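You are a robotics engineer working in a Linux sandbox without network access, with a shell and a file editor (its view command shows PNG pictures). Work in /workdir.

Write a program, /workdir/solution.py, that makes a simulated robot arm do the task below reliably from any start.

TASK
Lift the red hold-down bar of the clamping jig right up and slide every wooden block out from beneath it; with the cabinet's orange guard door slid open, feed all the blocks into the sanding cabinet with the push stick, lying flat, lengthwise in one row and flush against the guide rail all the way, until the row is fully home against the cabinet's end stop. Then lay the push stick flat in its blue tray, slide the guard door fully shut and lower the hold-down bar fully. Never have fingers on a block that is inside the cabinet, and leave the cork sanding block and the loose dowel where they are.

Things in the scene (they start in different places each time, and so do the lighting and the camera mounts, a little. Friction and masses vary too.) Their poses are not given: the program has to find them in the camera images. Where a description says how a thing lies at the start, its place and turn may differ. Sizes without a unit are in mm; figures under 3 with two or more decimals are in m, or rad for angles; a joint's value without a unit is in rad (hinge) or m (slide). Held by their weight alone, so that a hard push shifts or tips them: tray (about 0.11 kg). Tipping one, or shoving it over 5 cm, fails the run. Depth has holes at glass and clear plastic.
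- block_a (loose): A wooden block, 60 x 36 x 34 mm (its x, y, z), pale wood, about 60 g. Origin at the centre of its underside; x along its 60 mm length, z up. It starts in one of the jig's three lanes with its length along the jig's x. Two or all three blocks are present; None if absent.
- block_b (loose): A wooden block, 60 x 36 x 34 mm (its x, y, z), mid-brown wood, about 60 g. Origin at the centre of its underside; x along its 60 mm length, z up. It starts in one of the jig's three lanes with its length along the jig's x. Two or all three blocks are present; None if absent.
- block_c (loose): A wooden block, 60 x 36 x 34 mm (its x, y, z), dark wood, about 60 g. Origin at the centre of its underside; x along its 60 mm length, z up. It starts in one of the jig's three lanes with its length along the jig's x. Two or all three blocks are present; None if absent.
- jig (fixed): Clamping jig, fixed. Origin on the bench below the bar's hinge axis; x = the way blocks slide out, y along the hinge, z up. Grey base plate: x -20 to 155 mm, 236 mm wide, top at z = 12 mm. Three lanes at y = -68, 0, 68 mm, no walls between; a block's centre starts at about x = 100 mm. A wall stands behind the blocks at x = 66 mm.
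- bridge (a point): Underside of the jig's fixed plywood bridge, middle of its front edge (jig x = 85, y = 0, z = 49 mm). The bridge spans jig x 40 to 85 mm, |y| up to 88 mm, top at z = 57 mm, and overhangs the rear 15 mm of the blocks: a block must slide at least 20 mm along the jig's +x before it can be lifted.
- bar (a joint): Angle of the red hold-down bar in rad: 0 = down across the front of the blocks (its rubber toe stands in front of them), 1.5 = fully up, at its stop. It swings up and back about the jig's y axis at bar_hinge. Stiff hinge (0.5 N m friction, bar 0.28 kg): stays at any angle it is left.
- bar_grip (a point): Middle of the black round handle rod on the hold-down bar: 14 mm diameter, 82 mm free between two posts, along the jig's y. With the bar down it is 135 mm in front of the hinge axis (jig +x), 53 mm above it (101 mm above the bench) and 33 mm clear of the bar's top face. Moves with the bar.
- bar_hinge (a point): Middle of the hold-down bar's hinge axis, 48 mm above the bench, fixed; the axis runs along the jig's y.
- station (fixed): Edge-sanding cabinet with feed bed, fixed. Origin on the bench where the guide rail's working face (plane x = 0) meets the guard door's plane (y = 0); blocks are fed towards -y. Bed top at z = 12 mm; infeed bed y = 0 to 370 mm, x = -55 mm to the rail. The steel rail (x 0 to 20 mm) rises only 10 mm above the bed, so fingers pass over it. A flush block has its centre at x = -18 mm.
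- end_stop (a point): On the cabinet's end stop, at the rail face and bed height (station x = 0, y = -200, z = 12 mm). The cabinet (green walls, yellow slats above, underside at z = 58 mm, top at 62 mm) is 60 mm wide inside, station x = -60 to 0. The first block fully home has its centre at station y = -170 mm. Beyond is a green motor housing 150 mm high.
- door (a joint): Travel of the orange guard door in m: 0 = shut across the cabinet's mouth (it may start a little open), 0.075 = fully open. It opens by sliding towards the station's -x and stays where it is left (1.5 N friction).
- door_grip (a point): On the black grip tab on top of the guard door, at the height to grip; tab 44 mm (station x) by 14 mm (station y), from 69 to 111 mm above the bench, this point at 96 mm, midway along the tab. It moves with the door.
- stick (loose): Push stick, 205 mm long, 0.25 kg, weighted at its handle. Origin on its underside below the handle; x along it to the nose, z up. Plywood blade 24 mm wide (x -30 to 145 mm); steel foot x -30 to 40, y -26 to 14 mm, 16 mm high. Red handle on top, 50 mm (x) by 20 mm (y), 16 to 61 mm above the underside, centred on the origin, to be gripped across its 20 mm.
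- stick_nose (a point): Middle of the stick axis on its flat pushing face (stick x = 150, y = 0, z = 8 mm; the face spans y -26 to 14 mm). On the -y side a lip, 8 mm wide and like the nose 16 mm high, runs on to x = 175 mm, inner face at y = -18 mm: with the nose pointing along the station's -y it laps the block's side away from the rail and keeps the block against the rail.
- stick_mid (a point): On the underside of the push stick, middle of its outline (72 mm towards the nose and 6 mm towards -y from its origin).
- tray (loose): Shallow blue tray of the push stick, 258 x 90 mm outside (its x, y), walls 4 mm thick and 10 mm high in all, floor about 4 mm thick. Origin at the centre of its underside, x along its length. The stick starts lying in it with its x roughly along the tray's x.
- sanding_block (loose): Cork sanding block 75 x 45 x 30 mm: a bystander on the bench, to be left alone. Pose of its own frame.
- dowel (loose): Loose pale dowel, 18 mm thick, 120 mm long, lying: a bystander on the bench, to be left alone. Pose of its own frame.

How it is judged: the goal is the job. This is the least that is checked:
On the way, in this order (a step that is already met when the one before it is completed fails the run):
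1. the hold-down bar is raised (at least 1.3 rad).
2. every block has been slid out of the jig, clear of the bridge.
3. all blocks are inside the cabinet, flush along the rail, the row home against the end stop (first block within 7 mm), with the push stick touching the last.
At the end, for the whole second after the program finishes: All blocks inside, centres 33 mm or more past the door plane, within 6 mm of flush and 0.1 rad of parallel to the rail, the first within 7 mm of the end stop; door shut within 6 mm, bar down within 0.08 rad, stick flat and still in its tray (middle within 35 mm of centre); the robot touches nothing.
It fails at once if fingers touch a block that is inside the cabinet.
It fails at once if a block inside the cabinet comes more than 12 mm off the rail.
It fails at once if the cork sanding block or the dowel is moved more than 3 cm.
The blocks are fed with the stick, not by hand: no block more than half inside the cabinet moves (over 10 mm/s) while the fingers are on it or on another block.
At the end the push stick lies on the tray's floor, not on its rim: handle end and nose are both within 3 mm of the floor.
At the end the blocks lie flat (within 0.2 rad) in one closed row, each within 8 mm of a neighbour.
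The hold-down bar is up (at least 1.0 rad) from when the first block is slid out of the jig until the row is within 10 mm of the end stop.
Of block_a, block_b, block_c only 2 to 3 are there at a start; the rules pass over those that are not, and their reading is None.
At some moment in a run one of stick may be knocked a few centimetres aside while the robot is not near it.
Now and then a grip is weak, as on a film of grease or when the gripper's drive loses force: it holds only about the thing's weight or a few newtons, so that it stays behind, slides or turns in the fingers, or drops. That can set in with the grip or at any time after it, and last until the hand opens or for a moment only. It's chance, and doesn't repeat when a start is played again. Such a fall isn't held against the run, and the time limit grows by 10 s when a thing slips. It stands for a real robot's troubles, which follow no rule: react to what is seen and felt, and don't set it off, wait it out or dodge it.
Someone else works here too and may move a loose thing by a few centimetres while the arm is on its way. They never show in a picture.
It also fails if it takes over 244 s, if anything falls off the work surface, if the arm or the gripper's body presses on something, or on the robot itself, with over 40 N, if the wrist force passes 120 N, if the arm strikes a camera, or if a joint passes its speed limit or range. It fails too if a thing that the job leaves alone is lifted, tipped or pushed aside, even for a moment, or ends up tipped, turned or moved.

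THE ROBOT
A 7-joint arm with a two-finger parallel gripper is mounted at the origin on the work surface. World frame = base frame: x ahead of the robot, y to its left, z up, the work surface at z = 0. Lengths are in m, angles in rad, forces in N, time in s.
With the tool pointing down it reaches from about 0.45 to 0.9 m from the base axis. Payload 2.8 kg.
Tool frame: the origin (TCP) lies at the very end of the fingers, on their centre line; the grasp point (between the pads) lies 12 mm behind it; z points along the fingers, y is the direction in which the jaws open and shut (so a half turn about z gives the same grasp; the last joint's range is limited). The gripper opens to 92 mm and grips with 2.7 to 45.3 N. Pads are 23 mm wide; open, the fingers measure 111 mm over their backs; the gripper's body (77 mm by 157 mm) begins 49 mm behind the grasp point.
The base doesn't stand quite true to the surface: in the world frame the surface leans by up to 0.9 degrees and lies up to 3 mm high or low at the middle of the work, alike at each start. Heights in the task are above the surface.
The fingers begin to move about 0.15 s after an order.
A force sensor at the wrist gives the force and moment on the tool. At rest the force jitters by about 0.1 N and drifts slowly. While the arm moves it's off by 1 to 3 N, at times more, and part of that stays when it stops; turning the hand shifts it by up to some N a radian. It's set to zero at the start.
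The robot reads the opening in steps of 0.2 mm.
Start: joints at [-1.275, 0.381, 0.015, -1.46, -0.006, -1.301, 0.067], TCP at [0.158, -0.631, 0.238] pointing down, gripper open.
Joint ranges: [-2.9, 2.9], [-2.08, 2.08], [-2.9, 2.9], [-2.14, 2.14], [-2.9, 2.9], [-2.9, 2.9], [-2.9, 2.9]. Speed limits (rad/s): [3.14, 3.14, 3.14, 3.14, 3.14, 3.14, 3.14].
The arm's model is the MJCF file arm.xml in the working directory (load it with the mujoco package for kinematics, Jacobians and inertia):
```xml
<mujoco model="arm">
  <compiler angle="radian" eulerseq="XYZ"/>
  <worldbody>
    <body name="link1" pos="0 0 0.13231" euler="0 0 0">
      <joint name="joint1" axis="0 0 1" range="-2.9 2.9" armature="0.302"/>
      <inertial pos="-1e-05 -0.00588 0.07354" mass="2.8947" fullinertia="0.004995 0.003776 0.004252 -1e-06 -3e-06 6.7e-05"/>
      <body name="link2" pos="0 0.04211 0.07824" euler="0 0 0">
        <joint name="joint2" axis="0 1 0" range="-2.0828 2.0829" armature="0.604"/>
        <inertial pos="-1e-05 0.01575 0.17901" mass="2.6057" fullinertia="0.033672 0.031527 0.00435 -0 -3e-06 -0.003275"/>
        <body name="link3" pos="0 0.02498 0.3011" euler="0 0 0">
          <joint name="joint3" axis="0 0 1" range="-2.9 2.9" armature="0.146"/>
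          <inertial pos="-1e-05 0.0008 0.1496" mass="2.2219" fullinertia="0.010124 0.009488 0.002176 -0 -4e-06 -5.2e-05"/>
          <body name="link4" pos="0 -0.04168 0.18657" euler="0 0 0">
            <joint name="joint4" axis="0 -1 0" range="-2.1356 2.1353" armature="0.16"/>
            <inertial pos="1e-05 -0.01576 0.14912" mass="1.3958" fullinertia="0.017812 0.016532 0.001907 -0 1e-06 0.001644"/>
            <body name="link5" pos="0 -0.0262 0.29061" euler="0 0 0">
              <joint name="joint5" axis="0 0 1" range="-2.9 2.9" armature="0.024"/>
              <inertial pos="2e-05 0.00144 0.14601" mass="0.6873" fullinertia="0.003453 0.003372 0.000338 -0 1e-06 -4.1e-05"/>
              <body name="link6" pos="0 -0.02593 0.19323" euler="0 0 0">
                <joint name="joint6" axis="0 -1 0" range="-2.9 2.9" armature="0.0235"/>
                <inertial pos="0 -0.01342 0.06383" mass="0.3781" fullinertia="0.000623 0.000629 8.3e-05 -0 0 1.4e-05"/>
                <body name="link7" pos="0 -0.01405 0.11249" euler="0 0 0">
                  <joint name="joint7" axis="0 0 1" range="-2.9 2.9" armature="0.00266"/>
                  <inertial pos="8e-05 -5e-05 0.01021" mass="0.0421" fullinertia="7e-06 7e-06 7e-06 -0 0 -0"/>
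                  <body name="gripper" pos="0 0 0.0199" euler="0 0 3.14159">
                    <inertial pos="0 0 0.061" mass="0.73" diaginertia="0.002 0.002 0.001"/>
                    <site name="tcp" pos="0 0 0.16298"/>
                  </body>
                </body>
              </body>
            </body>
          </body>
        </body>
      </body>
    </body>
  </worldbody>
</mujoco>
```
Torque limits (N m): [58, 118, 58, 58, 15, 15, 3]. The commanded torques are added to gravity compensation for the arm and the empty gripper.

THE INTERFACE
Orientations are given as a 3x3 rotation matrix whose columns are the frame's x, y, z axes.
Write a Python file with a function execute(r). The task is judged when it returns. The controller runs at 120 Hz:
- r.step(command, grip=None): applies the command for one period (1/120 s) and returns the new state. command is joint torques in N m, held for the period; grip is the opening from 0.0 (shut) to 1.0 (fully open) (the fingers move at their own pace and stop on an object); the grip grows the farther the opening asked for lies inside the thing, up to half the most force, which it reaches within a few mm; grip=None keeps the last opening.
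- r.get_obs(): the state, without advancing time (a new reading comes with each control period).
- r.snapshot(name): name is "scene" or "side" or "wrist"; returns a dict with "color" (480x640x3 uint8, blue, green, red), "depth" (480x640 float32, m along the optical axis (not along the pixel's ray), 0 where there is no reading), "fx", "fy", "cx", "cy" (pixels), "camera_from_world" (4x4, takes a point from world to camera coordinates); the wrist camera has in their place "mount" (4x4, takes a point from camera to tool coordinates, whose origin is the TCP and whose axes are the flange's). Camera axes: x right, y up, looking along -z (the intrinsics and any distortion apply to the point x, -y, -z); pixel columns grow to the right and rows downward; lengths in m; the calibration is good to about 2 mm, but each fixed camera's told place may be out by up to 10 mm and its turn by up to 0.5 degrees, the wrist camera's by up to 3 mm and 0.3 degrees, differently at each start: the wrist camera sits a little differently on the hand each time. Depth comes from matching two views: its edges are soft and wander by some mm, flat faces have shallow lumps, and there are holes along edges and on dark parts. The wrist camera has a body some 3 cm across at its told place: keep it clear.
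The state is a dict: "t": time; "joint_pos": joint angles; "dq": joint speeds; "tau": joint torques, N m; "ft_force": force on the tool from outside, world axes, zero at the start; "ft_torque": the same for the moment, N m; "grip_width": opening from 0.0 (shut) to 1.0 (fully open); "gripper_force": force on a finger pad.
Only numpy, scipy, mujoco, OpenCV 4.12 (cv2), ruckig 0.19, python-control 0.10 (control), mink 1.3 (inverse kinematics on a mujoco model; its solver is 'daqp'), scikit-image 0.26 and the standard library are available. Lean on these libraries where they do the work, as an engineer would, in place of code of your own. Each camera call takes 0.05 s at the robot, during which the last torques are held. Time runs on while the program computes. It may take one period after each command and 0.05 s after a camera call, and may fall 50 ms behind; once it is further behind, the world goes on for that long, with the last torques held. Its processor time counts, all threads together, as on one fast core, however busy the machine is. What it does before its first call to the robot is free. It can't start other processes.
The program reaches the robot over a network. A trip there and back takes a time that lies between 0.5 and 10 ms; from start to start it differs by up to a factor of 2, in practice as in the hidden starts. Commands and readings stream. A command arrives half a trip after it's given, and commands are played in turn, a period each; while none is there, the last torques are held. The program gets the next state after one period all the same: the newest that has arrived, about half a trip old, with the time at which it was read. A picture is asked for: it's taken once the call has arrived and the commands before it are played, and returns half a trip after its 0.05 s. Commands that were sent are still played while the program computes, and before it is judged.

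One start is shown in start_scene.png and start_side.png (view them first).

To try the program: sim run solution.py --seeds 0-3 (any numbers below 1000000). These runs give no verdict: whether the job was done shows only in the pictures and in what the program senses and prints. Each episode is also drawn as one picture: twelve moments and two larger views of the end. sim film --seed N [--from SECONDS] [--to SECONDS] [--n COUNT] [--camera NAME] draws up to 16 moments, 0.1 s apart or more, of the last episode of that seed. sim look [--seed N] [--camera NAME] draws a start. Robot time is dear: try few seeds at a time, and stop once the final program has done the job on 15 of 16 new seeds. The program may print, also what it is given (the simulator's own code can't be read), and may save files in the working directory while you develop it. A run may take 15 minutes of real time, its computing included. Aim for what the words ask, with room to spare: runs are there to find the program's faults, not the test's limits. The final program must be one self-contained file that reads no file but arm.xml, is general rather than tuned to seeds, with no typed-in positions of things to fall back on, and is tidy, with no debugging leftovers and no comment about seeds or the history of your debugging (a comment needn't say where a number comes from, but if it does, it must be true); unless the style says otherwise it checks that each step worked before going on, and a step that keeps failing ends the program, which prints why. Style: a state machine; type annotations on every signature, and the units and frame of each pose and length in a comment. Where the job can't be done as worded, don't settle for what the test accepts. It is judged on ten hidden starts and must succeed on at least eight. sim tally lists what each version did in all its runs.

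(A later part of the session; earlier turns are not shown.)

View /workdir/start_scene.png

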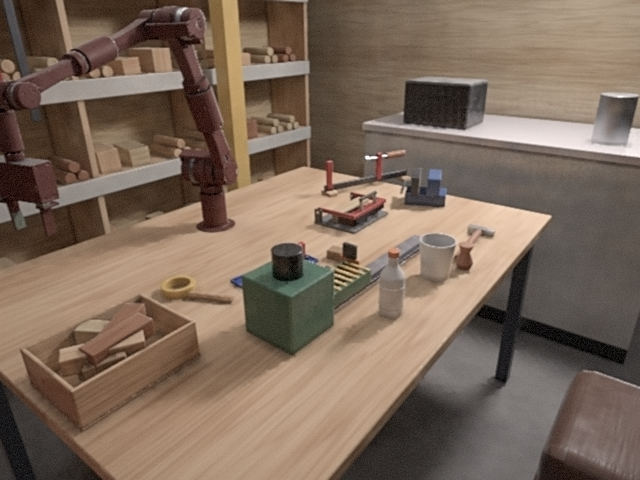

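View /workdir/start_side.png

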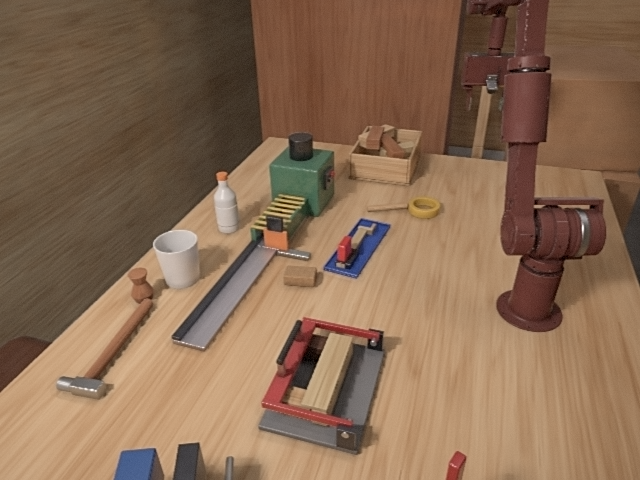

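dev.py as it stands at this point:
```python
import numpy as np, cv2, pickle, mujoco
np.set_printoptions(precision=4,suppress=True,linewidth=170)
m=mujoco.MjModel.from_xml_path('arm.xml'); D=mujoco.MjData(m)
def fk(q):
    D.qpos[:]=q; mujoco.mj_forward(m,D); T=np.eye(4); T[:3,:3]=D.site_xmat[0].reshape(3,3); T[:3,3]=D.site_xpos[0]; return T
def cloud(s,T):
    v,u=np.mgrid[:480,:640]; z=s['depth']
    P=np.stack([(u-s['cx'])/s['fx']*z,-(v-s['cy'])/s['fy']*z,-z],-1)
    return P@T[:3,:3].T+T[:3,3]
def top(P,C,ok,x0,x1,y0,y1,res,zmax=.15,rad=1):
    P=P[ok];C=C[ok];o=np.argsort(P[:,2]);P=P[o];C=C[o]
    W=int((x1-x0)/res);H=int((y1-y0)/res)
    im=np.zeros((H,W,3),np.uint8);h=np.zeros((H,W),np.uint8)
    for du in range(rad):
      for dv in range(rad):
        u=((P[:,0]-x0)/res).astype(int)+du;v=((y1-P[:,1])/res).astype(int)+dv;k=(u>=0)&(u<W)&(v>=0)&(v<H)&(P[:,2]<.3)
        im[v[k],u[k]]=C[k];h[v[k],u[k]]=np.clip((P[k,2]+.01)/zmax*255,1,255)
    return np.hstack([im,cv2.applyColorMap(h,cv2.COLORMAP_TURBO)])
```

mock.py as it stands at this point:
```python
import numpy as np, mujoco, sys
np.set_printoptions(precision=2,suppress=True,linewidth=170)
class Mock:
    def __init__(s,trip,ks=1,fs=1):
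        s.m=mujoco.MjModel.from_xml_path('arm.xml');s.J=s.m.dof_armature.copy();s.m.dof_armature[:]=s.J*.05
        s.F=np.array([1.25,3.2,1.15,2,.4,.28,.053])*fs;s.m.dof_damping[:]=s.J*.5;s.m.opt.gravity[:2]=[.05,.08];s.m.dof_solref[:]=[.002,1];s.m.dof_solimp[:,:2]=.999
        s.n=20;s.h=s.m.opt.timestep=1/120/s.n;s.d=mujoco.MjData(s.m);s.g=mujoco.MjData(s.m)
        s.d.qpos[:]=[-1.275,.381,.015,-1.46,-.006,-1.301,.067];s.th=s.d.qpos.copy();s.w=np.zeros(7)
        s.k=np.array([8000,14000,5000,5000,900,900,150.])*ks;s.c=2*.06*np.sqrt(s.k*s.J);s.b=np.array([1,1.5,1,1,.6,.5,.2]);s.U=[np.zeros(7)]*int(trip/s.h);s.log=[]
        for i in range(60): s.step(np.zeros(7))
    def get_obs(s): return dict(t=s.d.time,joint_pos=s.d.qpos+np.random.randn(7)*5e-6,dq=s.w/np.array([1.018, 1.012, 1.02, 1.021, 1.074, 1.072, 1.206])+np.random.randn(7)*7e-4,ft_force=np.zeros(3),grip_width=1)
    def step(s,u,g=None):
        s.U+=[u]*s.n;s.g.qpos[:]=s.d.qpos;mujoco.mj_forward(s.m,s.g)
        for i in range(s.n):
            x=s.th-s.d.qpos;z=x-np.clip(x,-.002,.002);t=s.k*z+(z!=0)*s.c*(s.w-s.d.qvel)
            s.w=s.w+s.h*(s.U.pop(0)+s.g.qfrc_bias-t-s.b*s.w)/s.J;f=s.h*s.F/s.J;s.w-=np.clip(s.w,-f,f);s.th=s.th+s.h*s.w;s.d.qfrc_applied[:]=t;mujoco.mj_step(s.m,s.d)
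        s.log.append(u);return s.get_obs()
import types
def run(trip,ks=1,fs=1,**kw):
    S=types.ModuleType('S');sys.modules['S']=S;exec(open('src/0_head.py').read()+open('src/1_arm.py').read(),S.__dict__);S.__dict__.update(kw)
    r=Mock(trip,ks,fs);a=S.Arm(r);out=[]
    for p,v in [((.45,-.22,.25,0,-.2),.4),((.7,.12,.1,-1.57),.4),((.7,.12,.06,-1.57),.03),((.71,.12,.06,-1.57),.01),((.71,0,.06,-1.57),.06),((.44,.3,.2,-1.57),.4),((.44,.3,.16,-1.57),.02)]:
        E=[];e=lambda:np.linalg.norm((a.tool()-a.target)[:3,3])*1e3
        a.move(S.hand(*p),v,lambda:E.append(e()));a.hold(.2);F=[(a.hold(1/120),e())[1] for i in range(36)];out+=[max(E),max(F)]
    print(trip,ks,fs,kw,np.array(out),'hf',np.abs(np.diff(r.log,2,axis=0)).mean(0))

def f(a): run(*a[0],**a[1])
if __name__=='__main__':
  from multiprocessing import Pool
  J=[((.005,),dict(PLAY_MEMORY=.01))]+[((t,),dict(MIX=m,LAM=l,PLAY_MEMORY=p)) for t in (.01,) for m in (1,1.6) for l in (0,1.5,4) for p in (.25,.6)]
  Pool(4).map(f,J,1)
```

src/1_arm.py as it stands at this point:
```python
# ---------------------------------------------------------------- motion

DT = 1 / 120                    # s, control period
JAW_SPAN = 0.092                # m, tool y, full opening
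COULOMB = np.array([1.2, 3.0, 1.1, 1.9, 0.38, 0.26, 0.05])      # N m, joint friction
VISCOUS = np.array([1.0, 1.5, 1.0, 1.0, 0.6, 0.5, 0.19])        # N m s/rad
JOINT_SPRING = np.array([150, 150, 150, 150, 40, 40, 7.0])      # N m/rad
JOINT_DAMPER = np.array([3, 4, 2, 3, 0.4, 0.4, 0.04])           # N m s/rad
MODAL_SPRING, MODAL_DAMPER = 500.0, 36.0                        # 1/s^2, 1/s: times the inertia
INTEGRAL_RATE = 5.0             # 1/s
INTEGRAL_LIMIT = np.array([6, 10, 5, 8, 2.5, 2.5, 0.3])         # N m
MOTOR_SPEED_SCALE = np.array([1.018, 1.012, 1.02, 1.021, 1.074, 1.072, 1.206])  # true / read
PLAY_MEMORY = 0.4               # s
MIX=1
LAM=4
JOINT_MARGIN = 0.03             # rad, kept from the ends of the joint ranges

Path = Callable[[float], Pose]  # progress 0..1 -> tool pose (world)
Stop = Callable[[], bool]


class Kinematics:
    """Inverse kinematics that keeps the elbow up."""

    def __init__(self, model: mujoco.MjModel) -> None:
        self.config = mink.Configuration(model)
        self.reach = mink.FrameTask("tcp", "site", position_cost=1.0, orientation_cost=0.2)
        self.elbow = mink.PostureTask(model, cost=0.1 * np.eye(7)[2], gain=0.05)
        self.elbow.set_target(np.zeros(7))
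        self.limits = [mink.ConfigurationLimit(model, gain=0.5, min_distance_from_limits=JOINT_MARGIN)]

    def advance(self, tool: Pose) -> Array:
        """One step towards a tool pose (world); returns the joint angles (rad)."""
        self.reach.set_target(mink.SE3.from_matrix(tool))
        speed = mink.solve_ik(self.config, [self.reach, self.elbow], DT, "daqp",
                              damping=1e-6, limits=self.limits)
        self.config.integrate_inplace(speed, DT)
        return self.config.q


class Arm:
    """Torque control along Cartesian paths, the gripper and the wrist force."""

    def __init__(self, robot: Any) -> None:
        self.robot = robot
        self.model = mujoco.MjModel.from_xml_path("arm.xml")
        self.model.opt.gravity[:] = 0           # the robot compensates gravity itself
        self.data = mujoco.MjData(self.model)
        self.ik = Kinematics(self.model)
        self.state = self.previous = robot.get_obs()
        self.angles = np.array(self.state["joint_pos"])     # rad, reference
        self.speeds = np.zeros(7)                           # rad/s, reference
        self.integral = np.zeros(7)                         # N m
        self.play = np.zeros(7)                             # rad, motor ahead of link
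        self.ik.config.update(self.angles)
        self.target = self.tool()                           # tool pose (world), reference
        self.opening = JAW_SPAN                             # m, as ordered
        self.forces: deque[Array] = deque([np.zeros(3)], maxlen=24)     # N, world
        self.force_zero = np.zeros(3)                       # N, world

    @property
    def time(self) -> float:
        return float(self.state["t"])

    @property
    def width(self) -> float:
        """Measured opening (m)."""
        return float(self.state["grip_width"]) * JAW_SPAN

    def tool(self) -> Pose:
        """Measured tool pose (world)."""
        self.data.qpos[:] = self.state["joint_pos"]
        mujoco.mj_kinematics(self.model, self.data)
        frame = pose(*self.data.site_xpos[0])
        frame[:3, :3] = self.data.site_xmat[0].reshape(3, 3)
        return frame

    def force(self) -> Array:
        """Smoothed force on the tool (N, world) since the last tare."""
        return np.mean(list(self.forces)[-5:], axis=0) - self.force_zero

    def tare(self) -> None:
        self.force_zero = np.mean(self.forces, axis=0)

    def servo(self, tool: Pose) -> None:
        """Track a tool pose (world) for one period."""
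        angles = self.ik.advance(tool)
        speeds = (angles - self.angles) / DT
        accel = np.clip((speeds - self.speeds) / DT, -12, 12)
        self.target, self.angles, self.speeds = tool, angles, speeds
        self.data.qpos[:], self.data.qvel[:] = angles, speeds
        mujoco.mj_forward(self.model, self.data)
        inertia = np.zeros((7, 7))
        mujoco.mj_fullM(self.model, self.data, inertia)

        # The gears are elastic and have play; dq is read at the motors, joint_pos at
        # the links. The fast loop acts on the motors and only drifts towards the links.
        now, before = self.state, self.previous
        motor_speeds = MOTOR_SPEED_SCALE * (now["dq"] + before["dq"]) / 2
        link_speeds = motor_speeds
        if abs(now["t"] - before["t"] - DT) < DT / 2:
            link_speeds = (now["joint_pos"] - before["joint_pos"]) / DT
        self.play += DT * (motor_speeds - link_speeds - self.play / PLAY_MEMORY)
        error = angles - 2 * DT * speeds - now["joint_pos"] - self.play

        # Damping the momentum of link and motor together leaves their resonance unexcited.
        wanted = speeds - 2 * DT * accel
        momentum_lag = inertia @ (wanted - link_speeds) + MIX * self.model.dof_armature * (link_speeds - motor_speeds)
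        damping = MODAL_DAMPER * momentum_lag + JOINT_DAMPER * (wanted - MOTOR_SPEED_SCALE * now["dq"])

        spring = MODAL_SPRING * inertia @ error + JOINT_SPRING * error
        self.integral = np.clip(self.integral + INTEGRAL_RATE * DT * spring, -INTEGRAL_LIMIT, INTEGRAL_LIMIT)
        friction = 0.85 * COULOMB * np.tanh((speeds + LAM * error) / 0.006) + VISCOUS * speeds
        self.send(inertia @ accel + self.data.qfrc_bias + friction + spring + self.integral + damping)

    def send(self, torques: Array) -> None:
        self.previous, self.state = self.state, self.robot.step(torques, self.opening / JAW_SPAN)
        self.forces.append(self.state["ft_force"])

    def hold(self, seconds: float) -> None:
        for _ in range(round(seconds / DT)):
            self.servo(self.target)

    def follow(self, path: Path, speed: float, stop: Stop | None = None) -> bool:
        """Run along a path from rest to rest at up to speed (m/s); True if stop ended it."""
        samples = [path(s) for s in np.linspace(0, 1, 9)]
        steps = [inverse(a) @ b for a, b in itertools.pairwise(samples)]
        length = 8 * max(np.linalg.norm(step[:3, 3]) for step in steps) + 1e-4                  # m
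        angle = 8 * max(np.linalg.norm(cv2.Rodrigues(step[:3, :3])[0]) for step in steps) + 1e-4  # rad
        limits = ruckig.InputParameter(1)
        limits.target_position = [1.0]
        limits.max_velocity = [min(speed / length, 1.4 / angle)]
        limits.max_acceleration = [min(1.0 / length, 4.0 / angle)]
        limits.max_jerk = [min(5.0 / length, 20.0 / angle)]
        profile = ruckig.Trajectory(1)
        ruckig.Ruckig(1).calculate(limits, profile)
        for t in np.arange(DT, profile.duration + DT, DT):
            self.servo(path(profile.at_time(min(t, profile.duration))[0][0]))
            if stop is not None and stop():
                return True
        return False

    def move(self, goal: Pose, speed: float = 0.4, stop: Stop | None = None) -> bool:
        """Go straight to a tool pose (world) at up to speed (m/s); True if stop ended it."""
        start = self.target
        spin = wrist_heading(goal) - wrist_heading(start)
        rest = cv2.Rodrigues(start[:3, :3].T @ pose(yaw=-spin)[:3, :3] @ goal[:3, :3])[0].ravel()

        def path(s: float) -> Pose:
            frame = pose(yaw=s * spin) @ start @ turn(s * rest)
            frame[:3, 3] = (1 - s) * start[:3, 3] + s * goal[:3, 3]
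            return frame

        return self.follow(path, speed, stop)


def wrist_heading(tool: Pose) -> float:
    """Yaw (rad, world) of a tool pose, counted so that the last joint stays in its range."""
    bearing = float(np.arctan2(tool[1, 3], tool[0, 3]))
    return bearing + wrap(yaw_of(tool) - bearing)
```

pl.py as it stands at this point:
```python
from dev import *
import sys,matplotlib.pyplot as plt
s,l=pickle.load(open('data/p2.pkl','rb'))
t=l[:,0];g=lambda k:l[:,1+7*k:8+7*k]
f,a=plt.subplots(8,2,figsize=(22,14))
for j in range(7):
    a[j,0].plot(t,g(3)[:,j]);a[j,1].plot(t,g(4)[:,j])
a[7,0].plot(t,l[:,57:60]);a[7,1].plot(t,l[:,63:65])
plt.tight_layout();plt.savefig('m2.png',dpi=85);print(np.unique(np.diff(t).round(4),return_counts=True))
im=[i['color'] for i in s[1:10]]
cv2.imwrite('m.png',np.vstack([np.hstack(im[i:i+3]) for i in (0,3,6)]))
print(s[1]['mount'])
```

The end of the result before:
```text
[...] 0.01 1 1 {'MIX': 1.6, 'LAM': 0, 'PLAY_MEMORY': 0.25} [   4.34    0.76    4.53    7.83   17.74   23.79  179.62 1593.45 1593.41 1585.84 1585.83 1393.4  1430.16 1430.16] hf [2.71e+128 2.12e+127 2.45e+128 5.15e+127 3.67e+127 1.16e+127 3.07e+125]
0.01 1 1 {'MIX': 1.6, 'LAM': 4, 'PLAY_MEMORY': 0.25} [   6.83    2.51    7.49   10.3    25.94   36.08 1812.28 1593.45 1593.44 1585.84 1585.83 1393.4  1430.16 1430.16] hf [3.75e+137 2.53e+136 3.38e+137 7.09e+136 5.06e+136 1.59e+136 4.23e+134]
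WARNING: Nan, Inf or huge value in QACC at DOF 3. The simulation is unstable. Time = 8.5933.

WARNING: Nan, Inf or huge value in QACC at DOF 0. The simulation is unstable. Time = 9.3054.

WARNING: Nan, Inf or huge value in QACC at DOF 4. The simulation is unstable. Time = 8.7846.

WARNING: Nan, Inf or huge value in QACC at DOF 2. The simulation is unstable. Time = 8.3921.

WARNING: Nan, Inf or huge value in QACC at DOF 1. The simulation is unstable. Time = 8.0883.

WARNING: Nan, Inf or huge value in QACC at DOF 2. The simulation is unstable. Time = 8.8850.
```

```bash
cd /workdir; python - <<'E'
s=open('mock.py').read()
s=s.replace("def run(trip,ks=1,fs=1,**kw):","def run(trip,ks=1,fs=1,name='',**kw):").replace("print(trip,ks,fs,kw,np.array(out),'hf',np.abs(np.diff(r.log,2,axis=0)).mean(0))","return (name,trip,ks,fs,np.minimum(out,99),'hf',np.minimum(np.abs(np.diff(r.log,2,axis=0)).mean(0),99))")
s=s[:s.index("def f(a)")]+'''
def f(a): return run(*a[0],**a[1])
if __name__=='__main__':
  from multiprocessing import Pool
  A=np.array
  C=[dict(name=f'diag{l}',MODAL_SPRING=0,MODAL_DAMPER=0,JOINT_SPRING=A([500,1000,300,400,60,60,8]),JOINT_DAMPER=A([16,32,8,10,1.3,1.3,.12]),LAM=l) for l in (0,2)]
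  C+=[dict(name=f'mixa{l}',MODAL_SPRING=200,MODAL_DAMPER=15,JOINT_SPRING=A([250,500,150,250,40,40,7]),JOINT_DAMPER=A([10,20,5,7,.9,.9,.08]),LAM=l) for l in (0,2)]
  C+=[dict(name=f'mixb{l}',MODAL_SPRING=300,MODAL_DAMPER=22,JOINT_SPRING=A([150,400,100,250,35,40,7]),JOINT_DAMPER=A([5,15,2.5,6,.5,.7,.08]),LAM=l) for l in (0,2)]
  for o in Pool(4).map(f,[(e,c) for c in C for e in ((.004,1.5),(.011,1),(.011,2),(.014,1.5))],1): print(*o)
'''
open('mock.py','w').write(s)
E
time OMP_NUM_THREADS=1 python mock.py
```

```text
diag0 0.004 1.5 1 [6.42 0.65 7.05 0.88 0.88 0.31 2.4  0.21 3.57 1.58 6.11 0.79 2.55 0.16] hf [0.05 0.08 0.02 0.04 0.01 0.01 0.  ]
diag0 0.011 1 1 [7.19 0.48 8.33 2.35 2.34 0.94 2.97 0.4  4.11 2.62 7.87 1.92 4.8  0.63] hf [0.12 1.05 0.06 0.38 0.02 0.02 0.  ]
diag0 0.011 2 1 [6.31 0.5  7.13 1.83 4.69 1.27 5.53 1.   2.65 1.85 6.17 1.12 3.75 0.18] hf [0.08 0.11 0.02 0.06 0.01 0.01 0.  ]
diag0 0.014 1.5 1 [6.38 0.55 8.81 2.07 6.55 0.71 1.97 1.05 4.06 2.82 7.13 0.93 3.52 0.56] hf [0.11 0.13 0.03 0.07 0.01 0.01 0.  ]
diag2 0.004 1.5 1 [6.5  0.42 6.58 1.43 0.79 0.22 2.51 0.18 3.66 1.34 6.42 0.82 2.95 0.17] hf [0.05 0.08 0.02 0.04 0.01 0.01 0.  ]
diag2 0.011 1 1 [ 7.34  0.96 10.25  1.95  3.39  1.03  3.44  0.54  2.13  2.09  7.03  1.18  3.25  0.14] hf [0.11 0.77 0.04 0.29 0.02 0.02 0.  ]
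diag2 0.011 2 1 [6.37 0.38 7.21 1.78 4.09 1.35 4.79 1.15 2.54 1.93 7.75 0.64 3.29 0.2 ] hf [0.09 0.12 0.02 0.06 0.01 0.01 0.  ]
diag2 0.014 1.5 1 [6.41 0.68 8.96 2.1  5.73 0.83 2.38 1.32 3.75 1.92 7.16 0.87 3.03 0.23] hf [0.1  0.14 0.03 0.07 0.01 0.01 0.  ]
mixa0 0.004 1.5 1 [4.97 0.9  5.81 0.91 0.97 0.17 1.96 0.34 2.05 1.6  3.37 0.7  2.42 0.24] hf [0.06 0.08 0.03 0.04 0.01 0.01 0.  ]
mixa0 0.011 1 1 [5.28 0.8  5.62 0.5  0.9  0.11 2.18 0.33 2.25 1.63 3.51 0.74 2.51 0.31] hf [0.07 0.09 0.03 0.04 0.01 0.01 0.  ]
mixa0 0.011 2 1 [4.64 0.74 5.68 0.51 0.88 0.06 1.89 0.38 2.04 1.73 3.57 0.73 2.43 0.05] hf [0.06 0.08 0.04 0.04 0.01 0.01 0.  ]
mixa0 0.014 1.5 1 [5.09 0.7  5.51 0.51 0.82 0.18 1.76 0.13 3.15 0.7  4.34 0.75 2.5  0.06] hf [0.07 0.09 0.04 0.04 0.01 0.01 0.  ]
mixa2 0.004 1.5 1 [5.02 0.65 5.53 0.56 1.   0.18 1.96 0.16 2.41 1.32 4.1  0.72 2.41 0.17] hf [0.06 0.09 0.03 0.04 0.01 0.01 0.  ]
mixa2 0.011 1 1 [5.22 0.59 5.39 0.42 0.73 0.13 1.98 0.2  2.93 1.16 4.48 0.73 2.55 0.15] hf [0.07 0.09 0.03 0.05 0.01 0.01 0.  ]
mixa2 0.011 2 1 [4.7  0.59 5.47 0.5  0.67 0.11 1.73 0.21 2.42 1.53 4.19 0.74 2.52 0.15] hf [0.06 0.08 0.03 0.04 0.01 0.01 0.  ]
mixa2 0.014 1.5 1 [5.11 0.6  5.58 0.58 0.66 0.09 1.86 0.14 2.94 1.19 4.57 0.7  2.64 0.12] hf [0.07 0.08 0.04 0.04 0.01 0.01 0.  ]
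mixb0 0.004 1.5 1 [4.74 0.74 5.54 0.61 0.91 0.23 1.99 0.21 2.07 1.49 3.42 0.68 2.28 0.19] hf [0.07 0.1  0.04 0.05 0.01 0.01 0.  ]
mixb0 0.011 1 1 [5.22 0.67 5.23 0.55 0.86 0.26 2.06 0.24 2.37 1.41 3.53 0.75 2.26 0.1 ] hf [0.07 0.1  0.04 0.05 0.01 0.01 0.  ]
mixb0 0.011 2 1 [4.36 0.65 5.34 0.56 0.77 0.25 1.73 0.24 2.3  1.36 3.38 0.66 2.25 0.15] hf [0.07 0.1  0.04 0.05 0.01 0.01 0.  ]
mixb0 0.014 1.5 1 [4.75 0.64 5.31 0.46 0.83 0.05 1.67 0.49 2.51 1.25 3.93 0.72 2.27 0.03] hf [0.08 0.1  0.05 0.05 0.01 0.01 0.  ]
mixb2 0.004 1.5 1 [4.8  0.63 5.2  0.63 0.84 0.22 1.89 0.26 2.25 1.35 3.88 0.65 2.16 0.19] hf [0.07 0.1  0.04 0.05 0.01 0.01 0.  ]
mixb2 0.011 1 1 [5.2  0.56 5.19 0.58 0.68 0.13 1.93 0.25 2.5  1.35 4.2  0.67 2.25 0.17] hf [0.07 0.1  0.05 0.05 0.01 0.01 0.  ]
mixb2 0.011 2 1 [4.51 0.54 5.21 0.48 0.67 0.05 1.66 0.25 2.32 1.57 3.66 0.66 2.25 0.11] hf [0.07 0.09 0.05 0.05 0.01 0.01 0.  ]
mixb2 0.014 1.5 1 [4.75 0.51 5.1  0.44 0.7  0.09 1.75 0.24 2.55 1.45 4.22 0.65 2.17 0.08] hf [0.08 0.1  0.05 0.05 0.01 0.01 0.  ]

real	0m19.240s
user	1m12.123s
sys	0m0.508s
```

```bash
cd /workdir; python - <<'E'
import re
s=open('src/1_arm.py').read()
s=s.replace("[150, 150, 150, 150, 40, 40, 7.0]","[200, 500, 130, 280, 40, 40, 7.0]").replace("[3, 4, 2, 3, 0.4, 0.4, 0.04])  ","[8, 18, 4, 6, 0.7, 0.8, 0.08]) ").replace("500.0, 36.0","250.0, 19.0").replace("MIX=1\nLAM=4\n","").replace("MIX * ","").replace("LAM *","2 *").replace("PLAY_MEMORY = 0.4","PLAY_MEMORY = 0.3")
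open('src/1_arm.py','w').write(s)
from dev import *
S,l=pickle.load(open('data/p2.pkl','rb'))
o=[];o2=[]
for s in S[1:]:
    P=cloud(s,fk(s['q'])@s['mount']);ok=s['depth']>0;k=ok&(abs(P[...,2])<.015)
    A=np.dstack([P[...,:2]-[.55,0],np.ones((480,640))])
    for th in(.005,.003,.002,.002):
        c=np.linalg.lstsq(A[k],P[k][:,2],rcond=None)[0];h=P[...,2]-A@c;k=ok&(abs(h)<th)
    print(c,h[k].std(),s['depth'][ok].min())
    im=cv2.applyColorMap(np.clip((h+.008)/.075*255,0,255).astype(np.uint8),cv2.COLORMAP_TURBO);im[~ok]=0;o.append(im)
cv2.imwrite('m.png',np.vstack([np.hstack(o[i:i+3]) for i in (0,3,6)]))
E
```

View /workdir/m.png

```text
[-0.0124  0.0024 -0.0008] 0.0007843061927985918 0.058045622
[-0.0093  0.0033  0.0004] 0.0007268254342577633 0.058079697
[-0.0127  0.0025 -0.0008] 0.0007835377624245866 0.05825666
[-0.0095  0.0031 -0.0006] 0.0007500794337362637 0.057921622
[-0.0127 -0.0003  0.0002] 0.0007519262474973966 0.058390744
[-0.0127  0.0029 -0.001 ] 0.0007828798669602621 0.058497533
[-0.0128  0.0029 -0.0009] 0.0007231820594377164 0.05828442
[-0.0126 -0.0003  0.0001] 0.0007407792828499624 0.057860684
[-0.009   0.0037 -0.0006] 0.0007459967066669701 0.05754479
```

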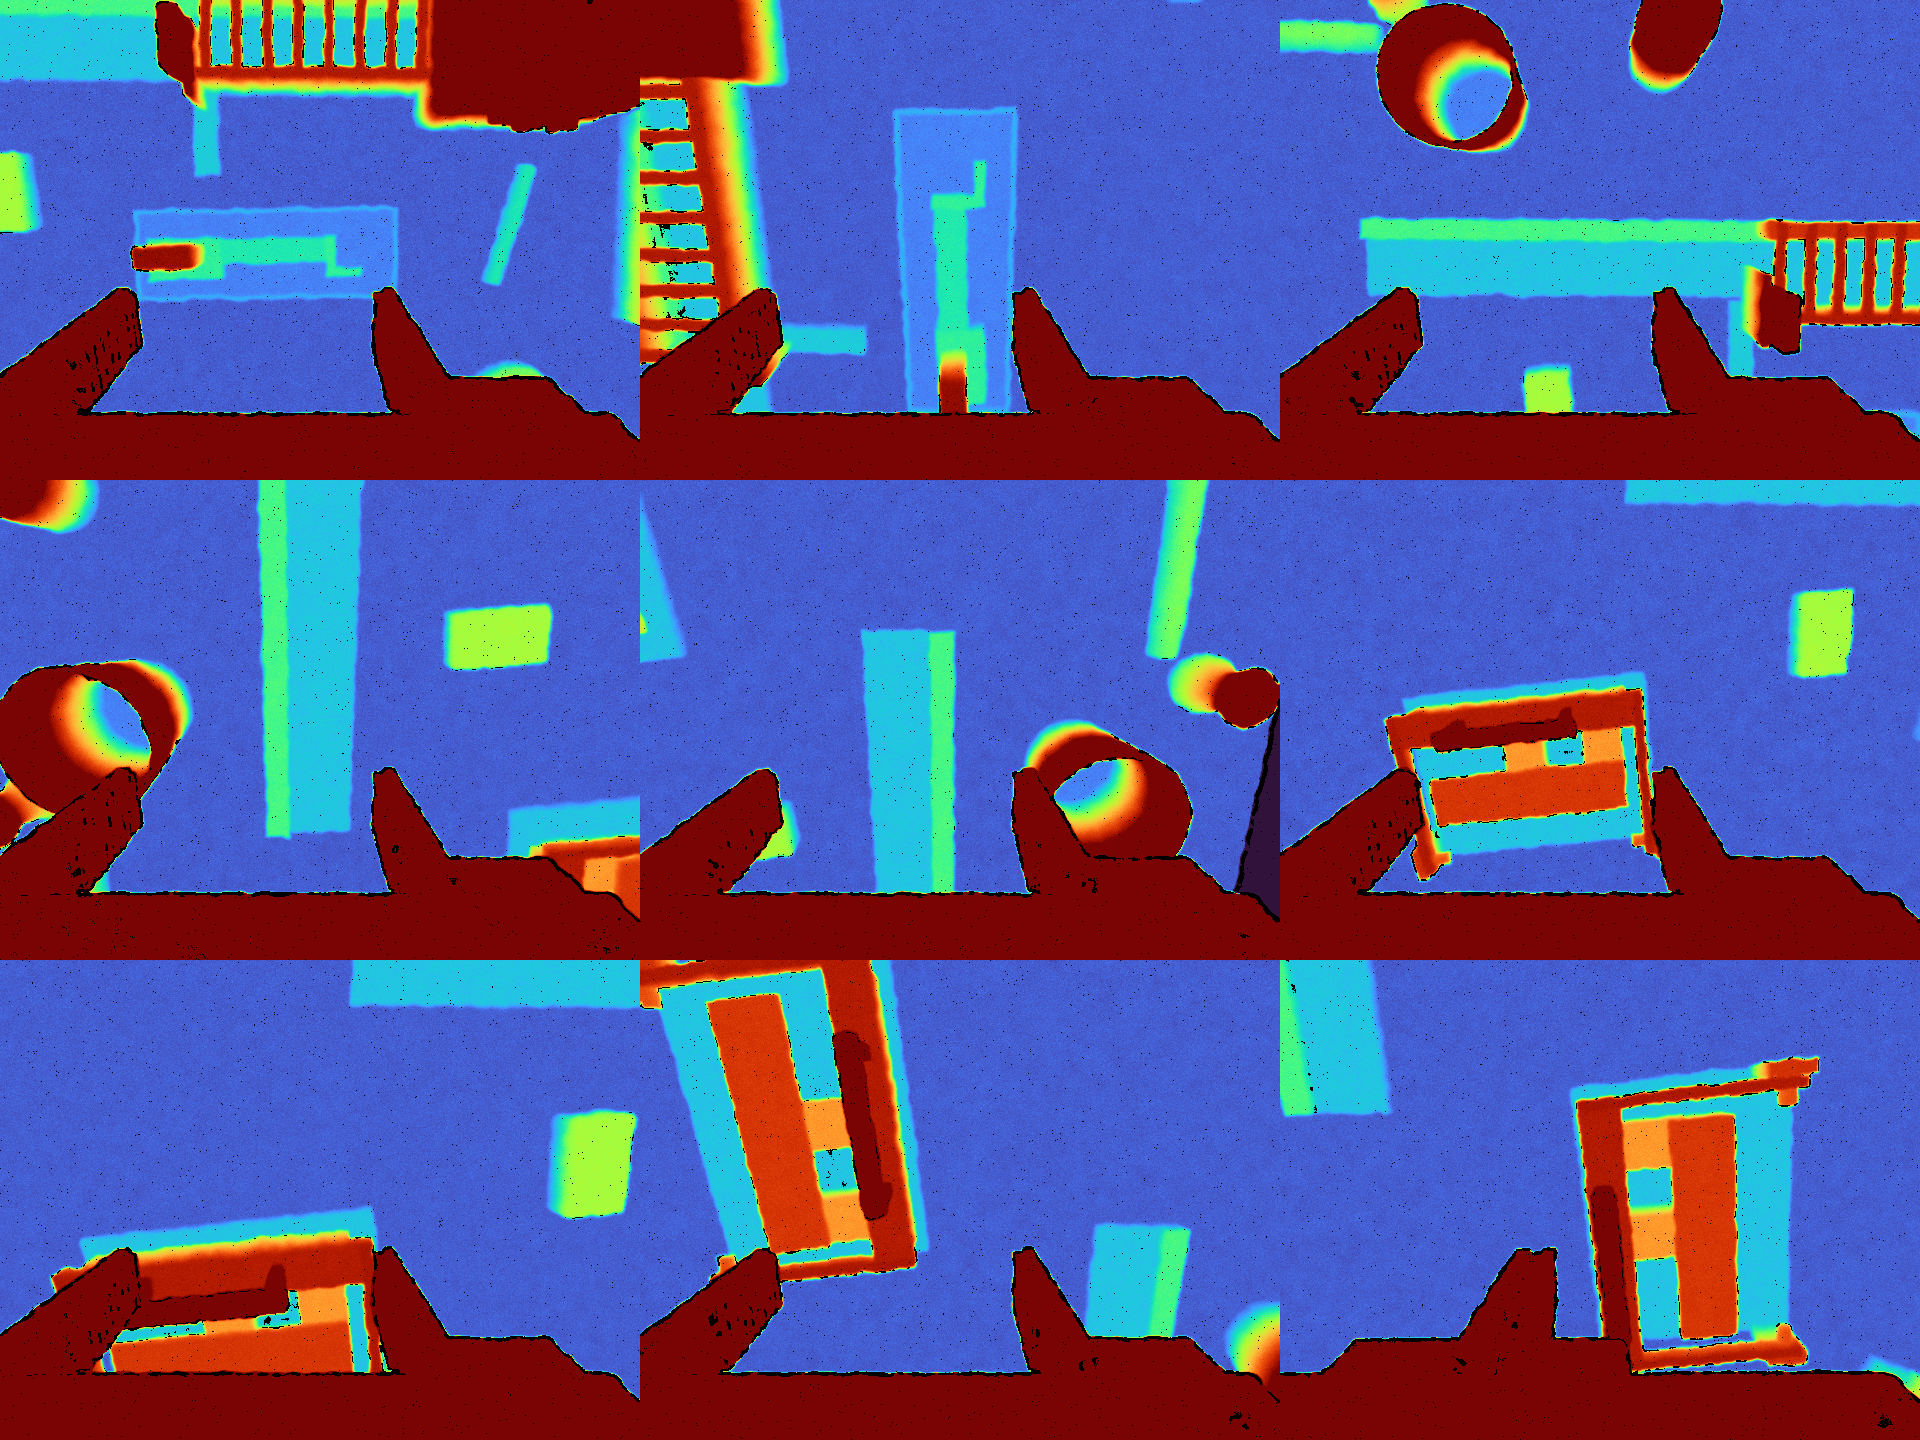

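```bash
cd /workdir; cat src/0_head.py src/1_arm.py > lib.py; python - <<'E'
from lib import *
from dev import *
for j3 in (-.8,0,.5,.8,1.1,1.4):
    k=Kinematics(m);k.elbow.set_target(np.eye(7)[2]*j3);k.config.update(np.array([0,.381,0,-1.46,0,-1.3,0]))
    for r in (.6,.7,.82):
        for i in range(100): q=k.advance(hand(r,0,.03))
    q0=q
    for r in np.arange(.82,.3,-.001):
        q=k.advance(hand(r,0,.03))
        if q[3]<-2.09: break
    print(j3,round(r,3),q,q0)
S,l=pickle.load(open('data/p2.pkl','rb'))
PP=[];CC=[];H=[]
for s in S[1:]:
    P=cloud(s,fk(s['q'])@s['mount']);ok=s['depth']>.175
    g=cv2.morphologyEx(cv2.medianBlur(s['depth'],3),cv2.MORPH_GRADIENT,np.ones((3,3)));
    P[...,2]-=(P[...,0]-.55)*-.011+P[...,1]*.0015
    PP.append(P[ok&(g<.006)]);CC.append(s['color'][ok&(g<.006)]);H.append(cloud(s,s['mount'])[(s['depth']>0)&~ok&(g<.006)])
PP=np.vstack(PP);CC=np.vstack(CC);o=np.argsort(PP[:,2]);PP=PP[o];PP=PP[PP[:,2]>.003]
import matplotlib.pyplot as plt
f=plt.figure(figsize=(22,14));a=f.add_axes([.03,.03,.6,.95]);c=a.scatter(PP[:,0],PP[:,1],c=PP[:,2],s=.5,cmap='nipy_spectral',vmax=.16);a.set_aspect(1);a.set_xlim(.25,.9);a.set_ylim(-.5,.5);a.set_xticks(np.arange(.25,.9,.05));a.set_yticks(np.arange(-.5,.5,.05));a.grid();plt.colorbar(c)
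for i in (0,1):
    a=f.add_axes([.66,.03+.5*i,.32,.45]);a.plot(H[5][:,i],-H[5][:,2],',');a.set_aspect(1);a.grid()
plt.savefig('m.png',dpi=90)
E
```

View /workdir/m.png

```text
-0.8 0.419 [ 0.798   0.4559 -0.8    -2.0902  0.4665 -0.7785 -0.2925] [ 0.3703  1.1362 -0.8    -0.9631  0.7443 -1.2887 -0.2898]
0 0.475 [ 0.0859  0.2938 -0.     -2.0915  0.     -0.7563  0.0859] [ 0.0497  0.8815  0.     -1.1049 -0.     -1.1552  0.0497]
0.5 0.512 [-0.3519  0.3068  0.5    -2.0901 -0.2051 -0.7909  0.2735] [-0.2331  0.8469  0.5    -1.2082 -0.3988 -1.1812  0.2728]
0.8 0.531 [-0.5987  0.35    0.8    -2.0921 -0.3399 -0.8298  0.4043] [-0.405   0.8851  0.8    -1.2643 -0.6269 -1.2419  0.4027]
1.1 0.549 [-0.8253  0.4461  1.1    -2.0907 -0.511  -0.9046  0.5655] [-0.558   0.9798  1.1    -1.3102 -0.8614 -1.3485  0.5239]
1.4 0.563 [-1.0128  0.6437  1.4    -2.0907 -0.7433 -1.0634  0.7657] [-0.6695  1.1419  1.4    -1.3416 -1.1143 -1.5147  0.6219]
```

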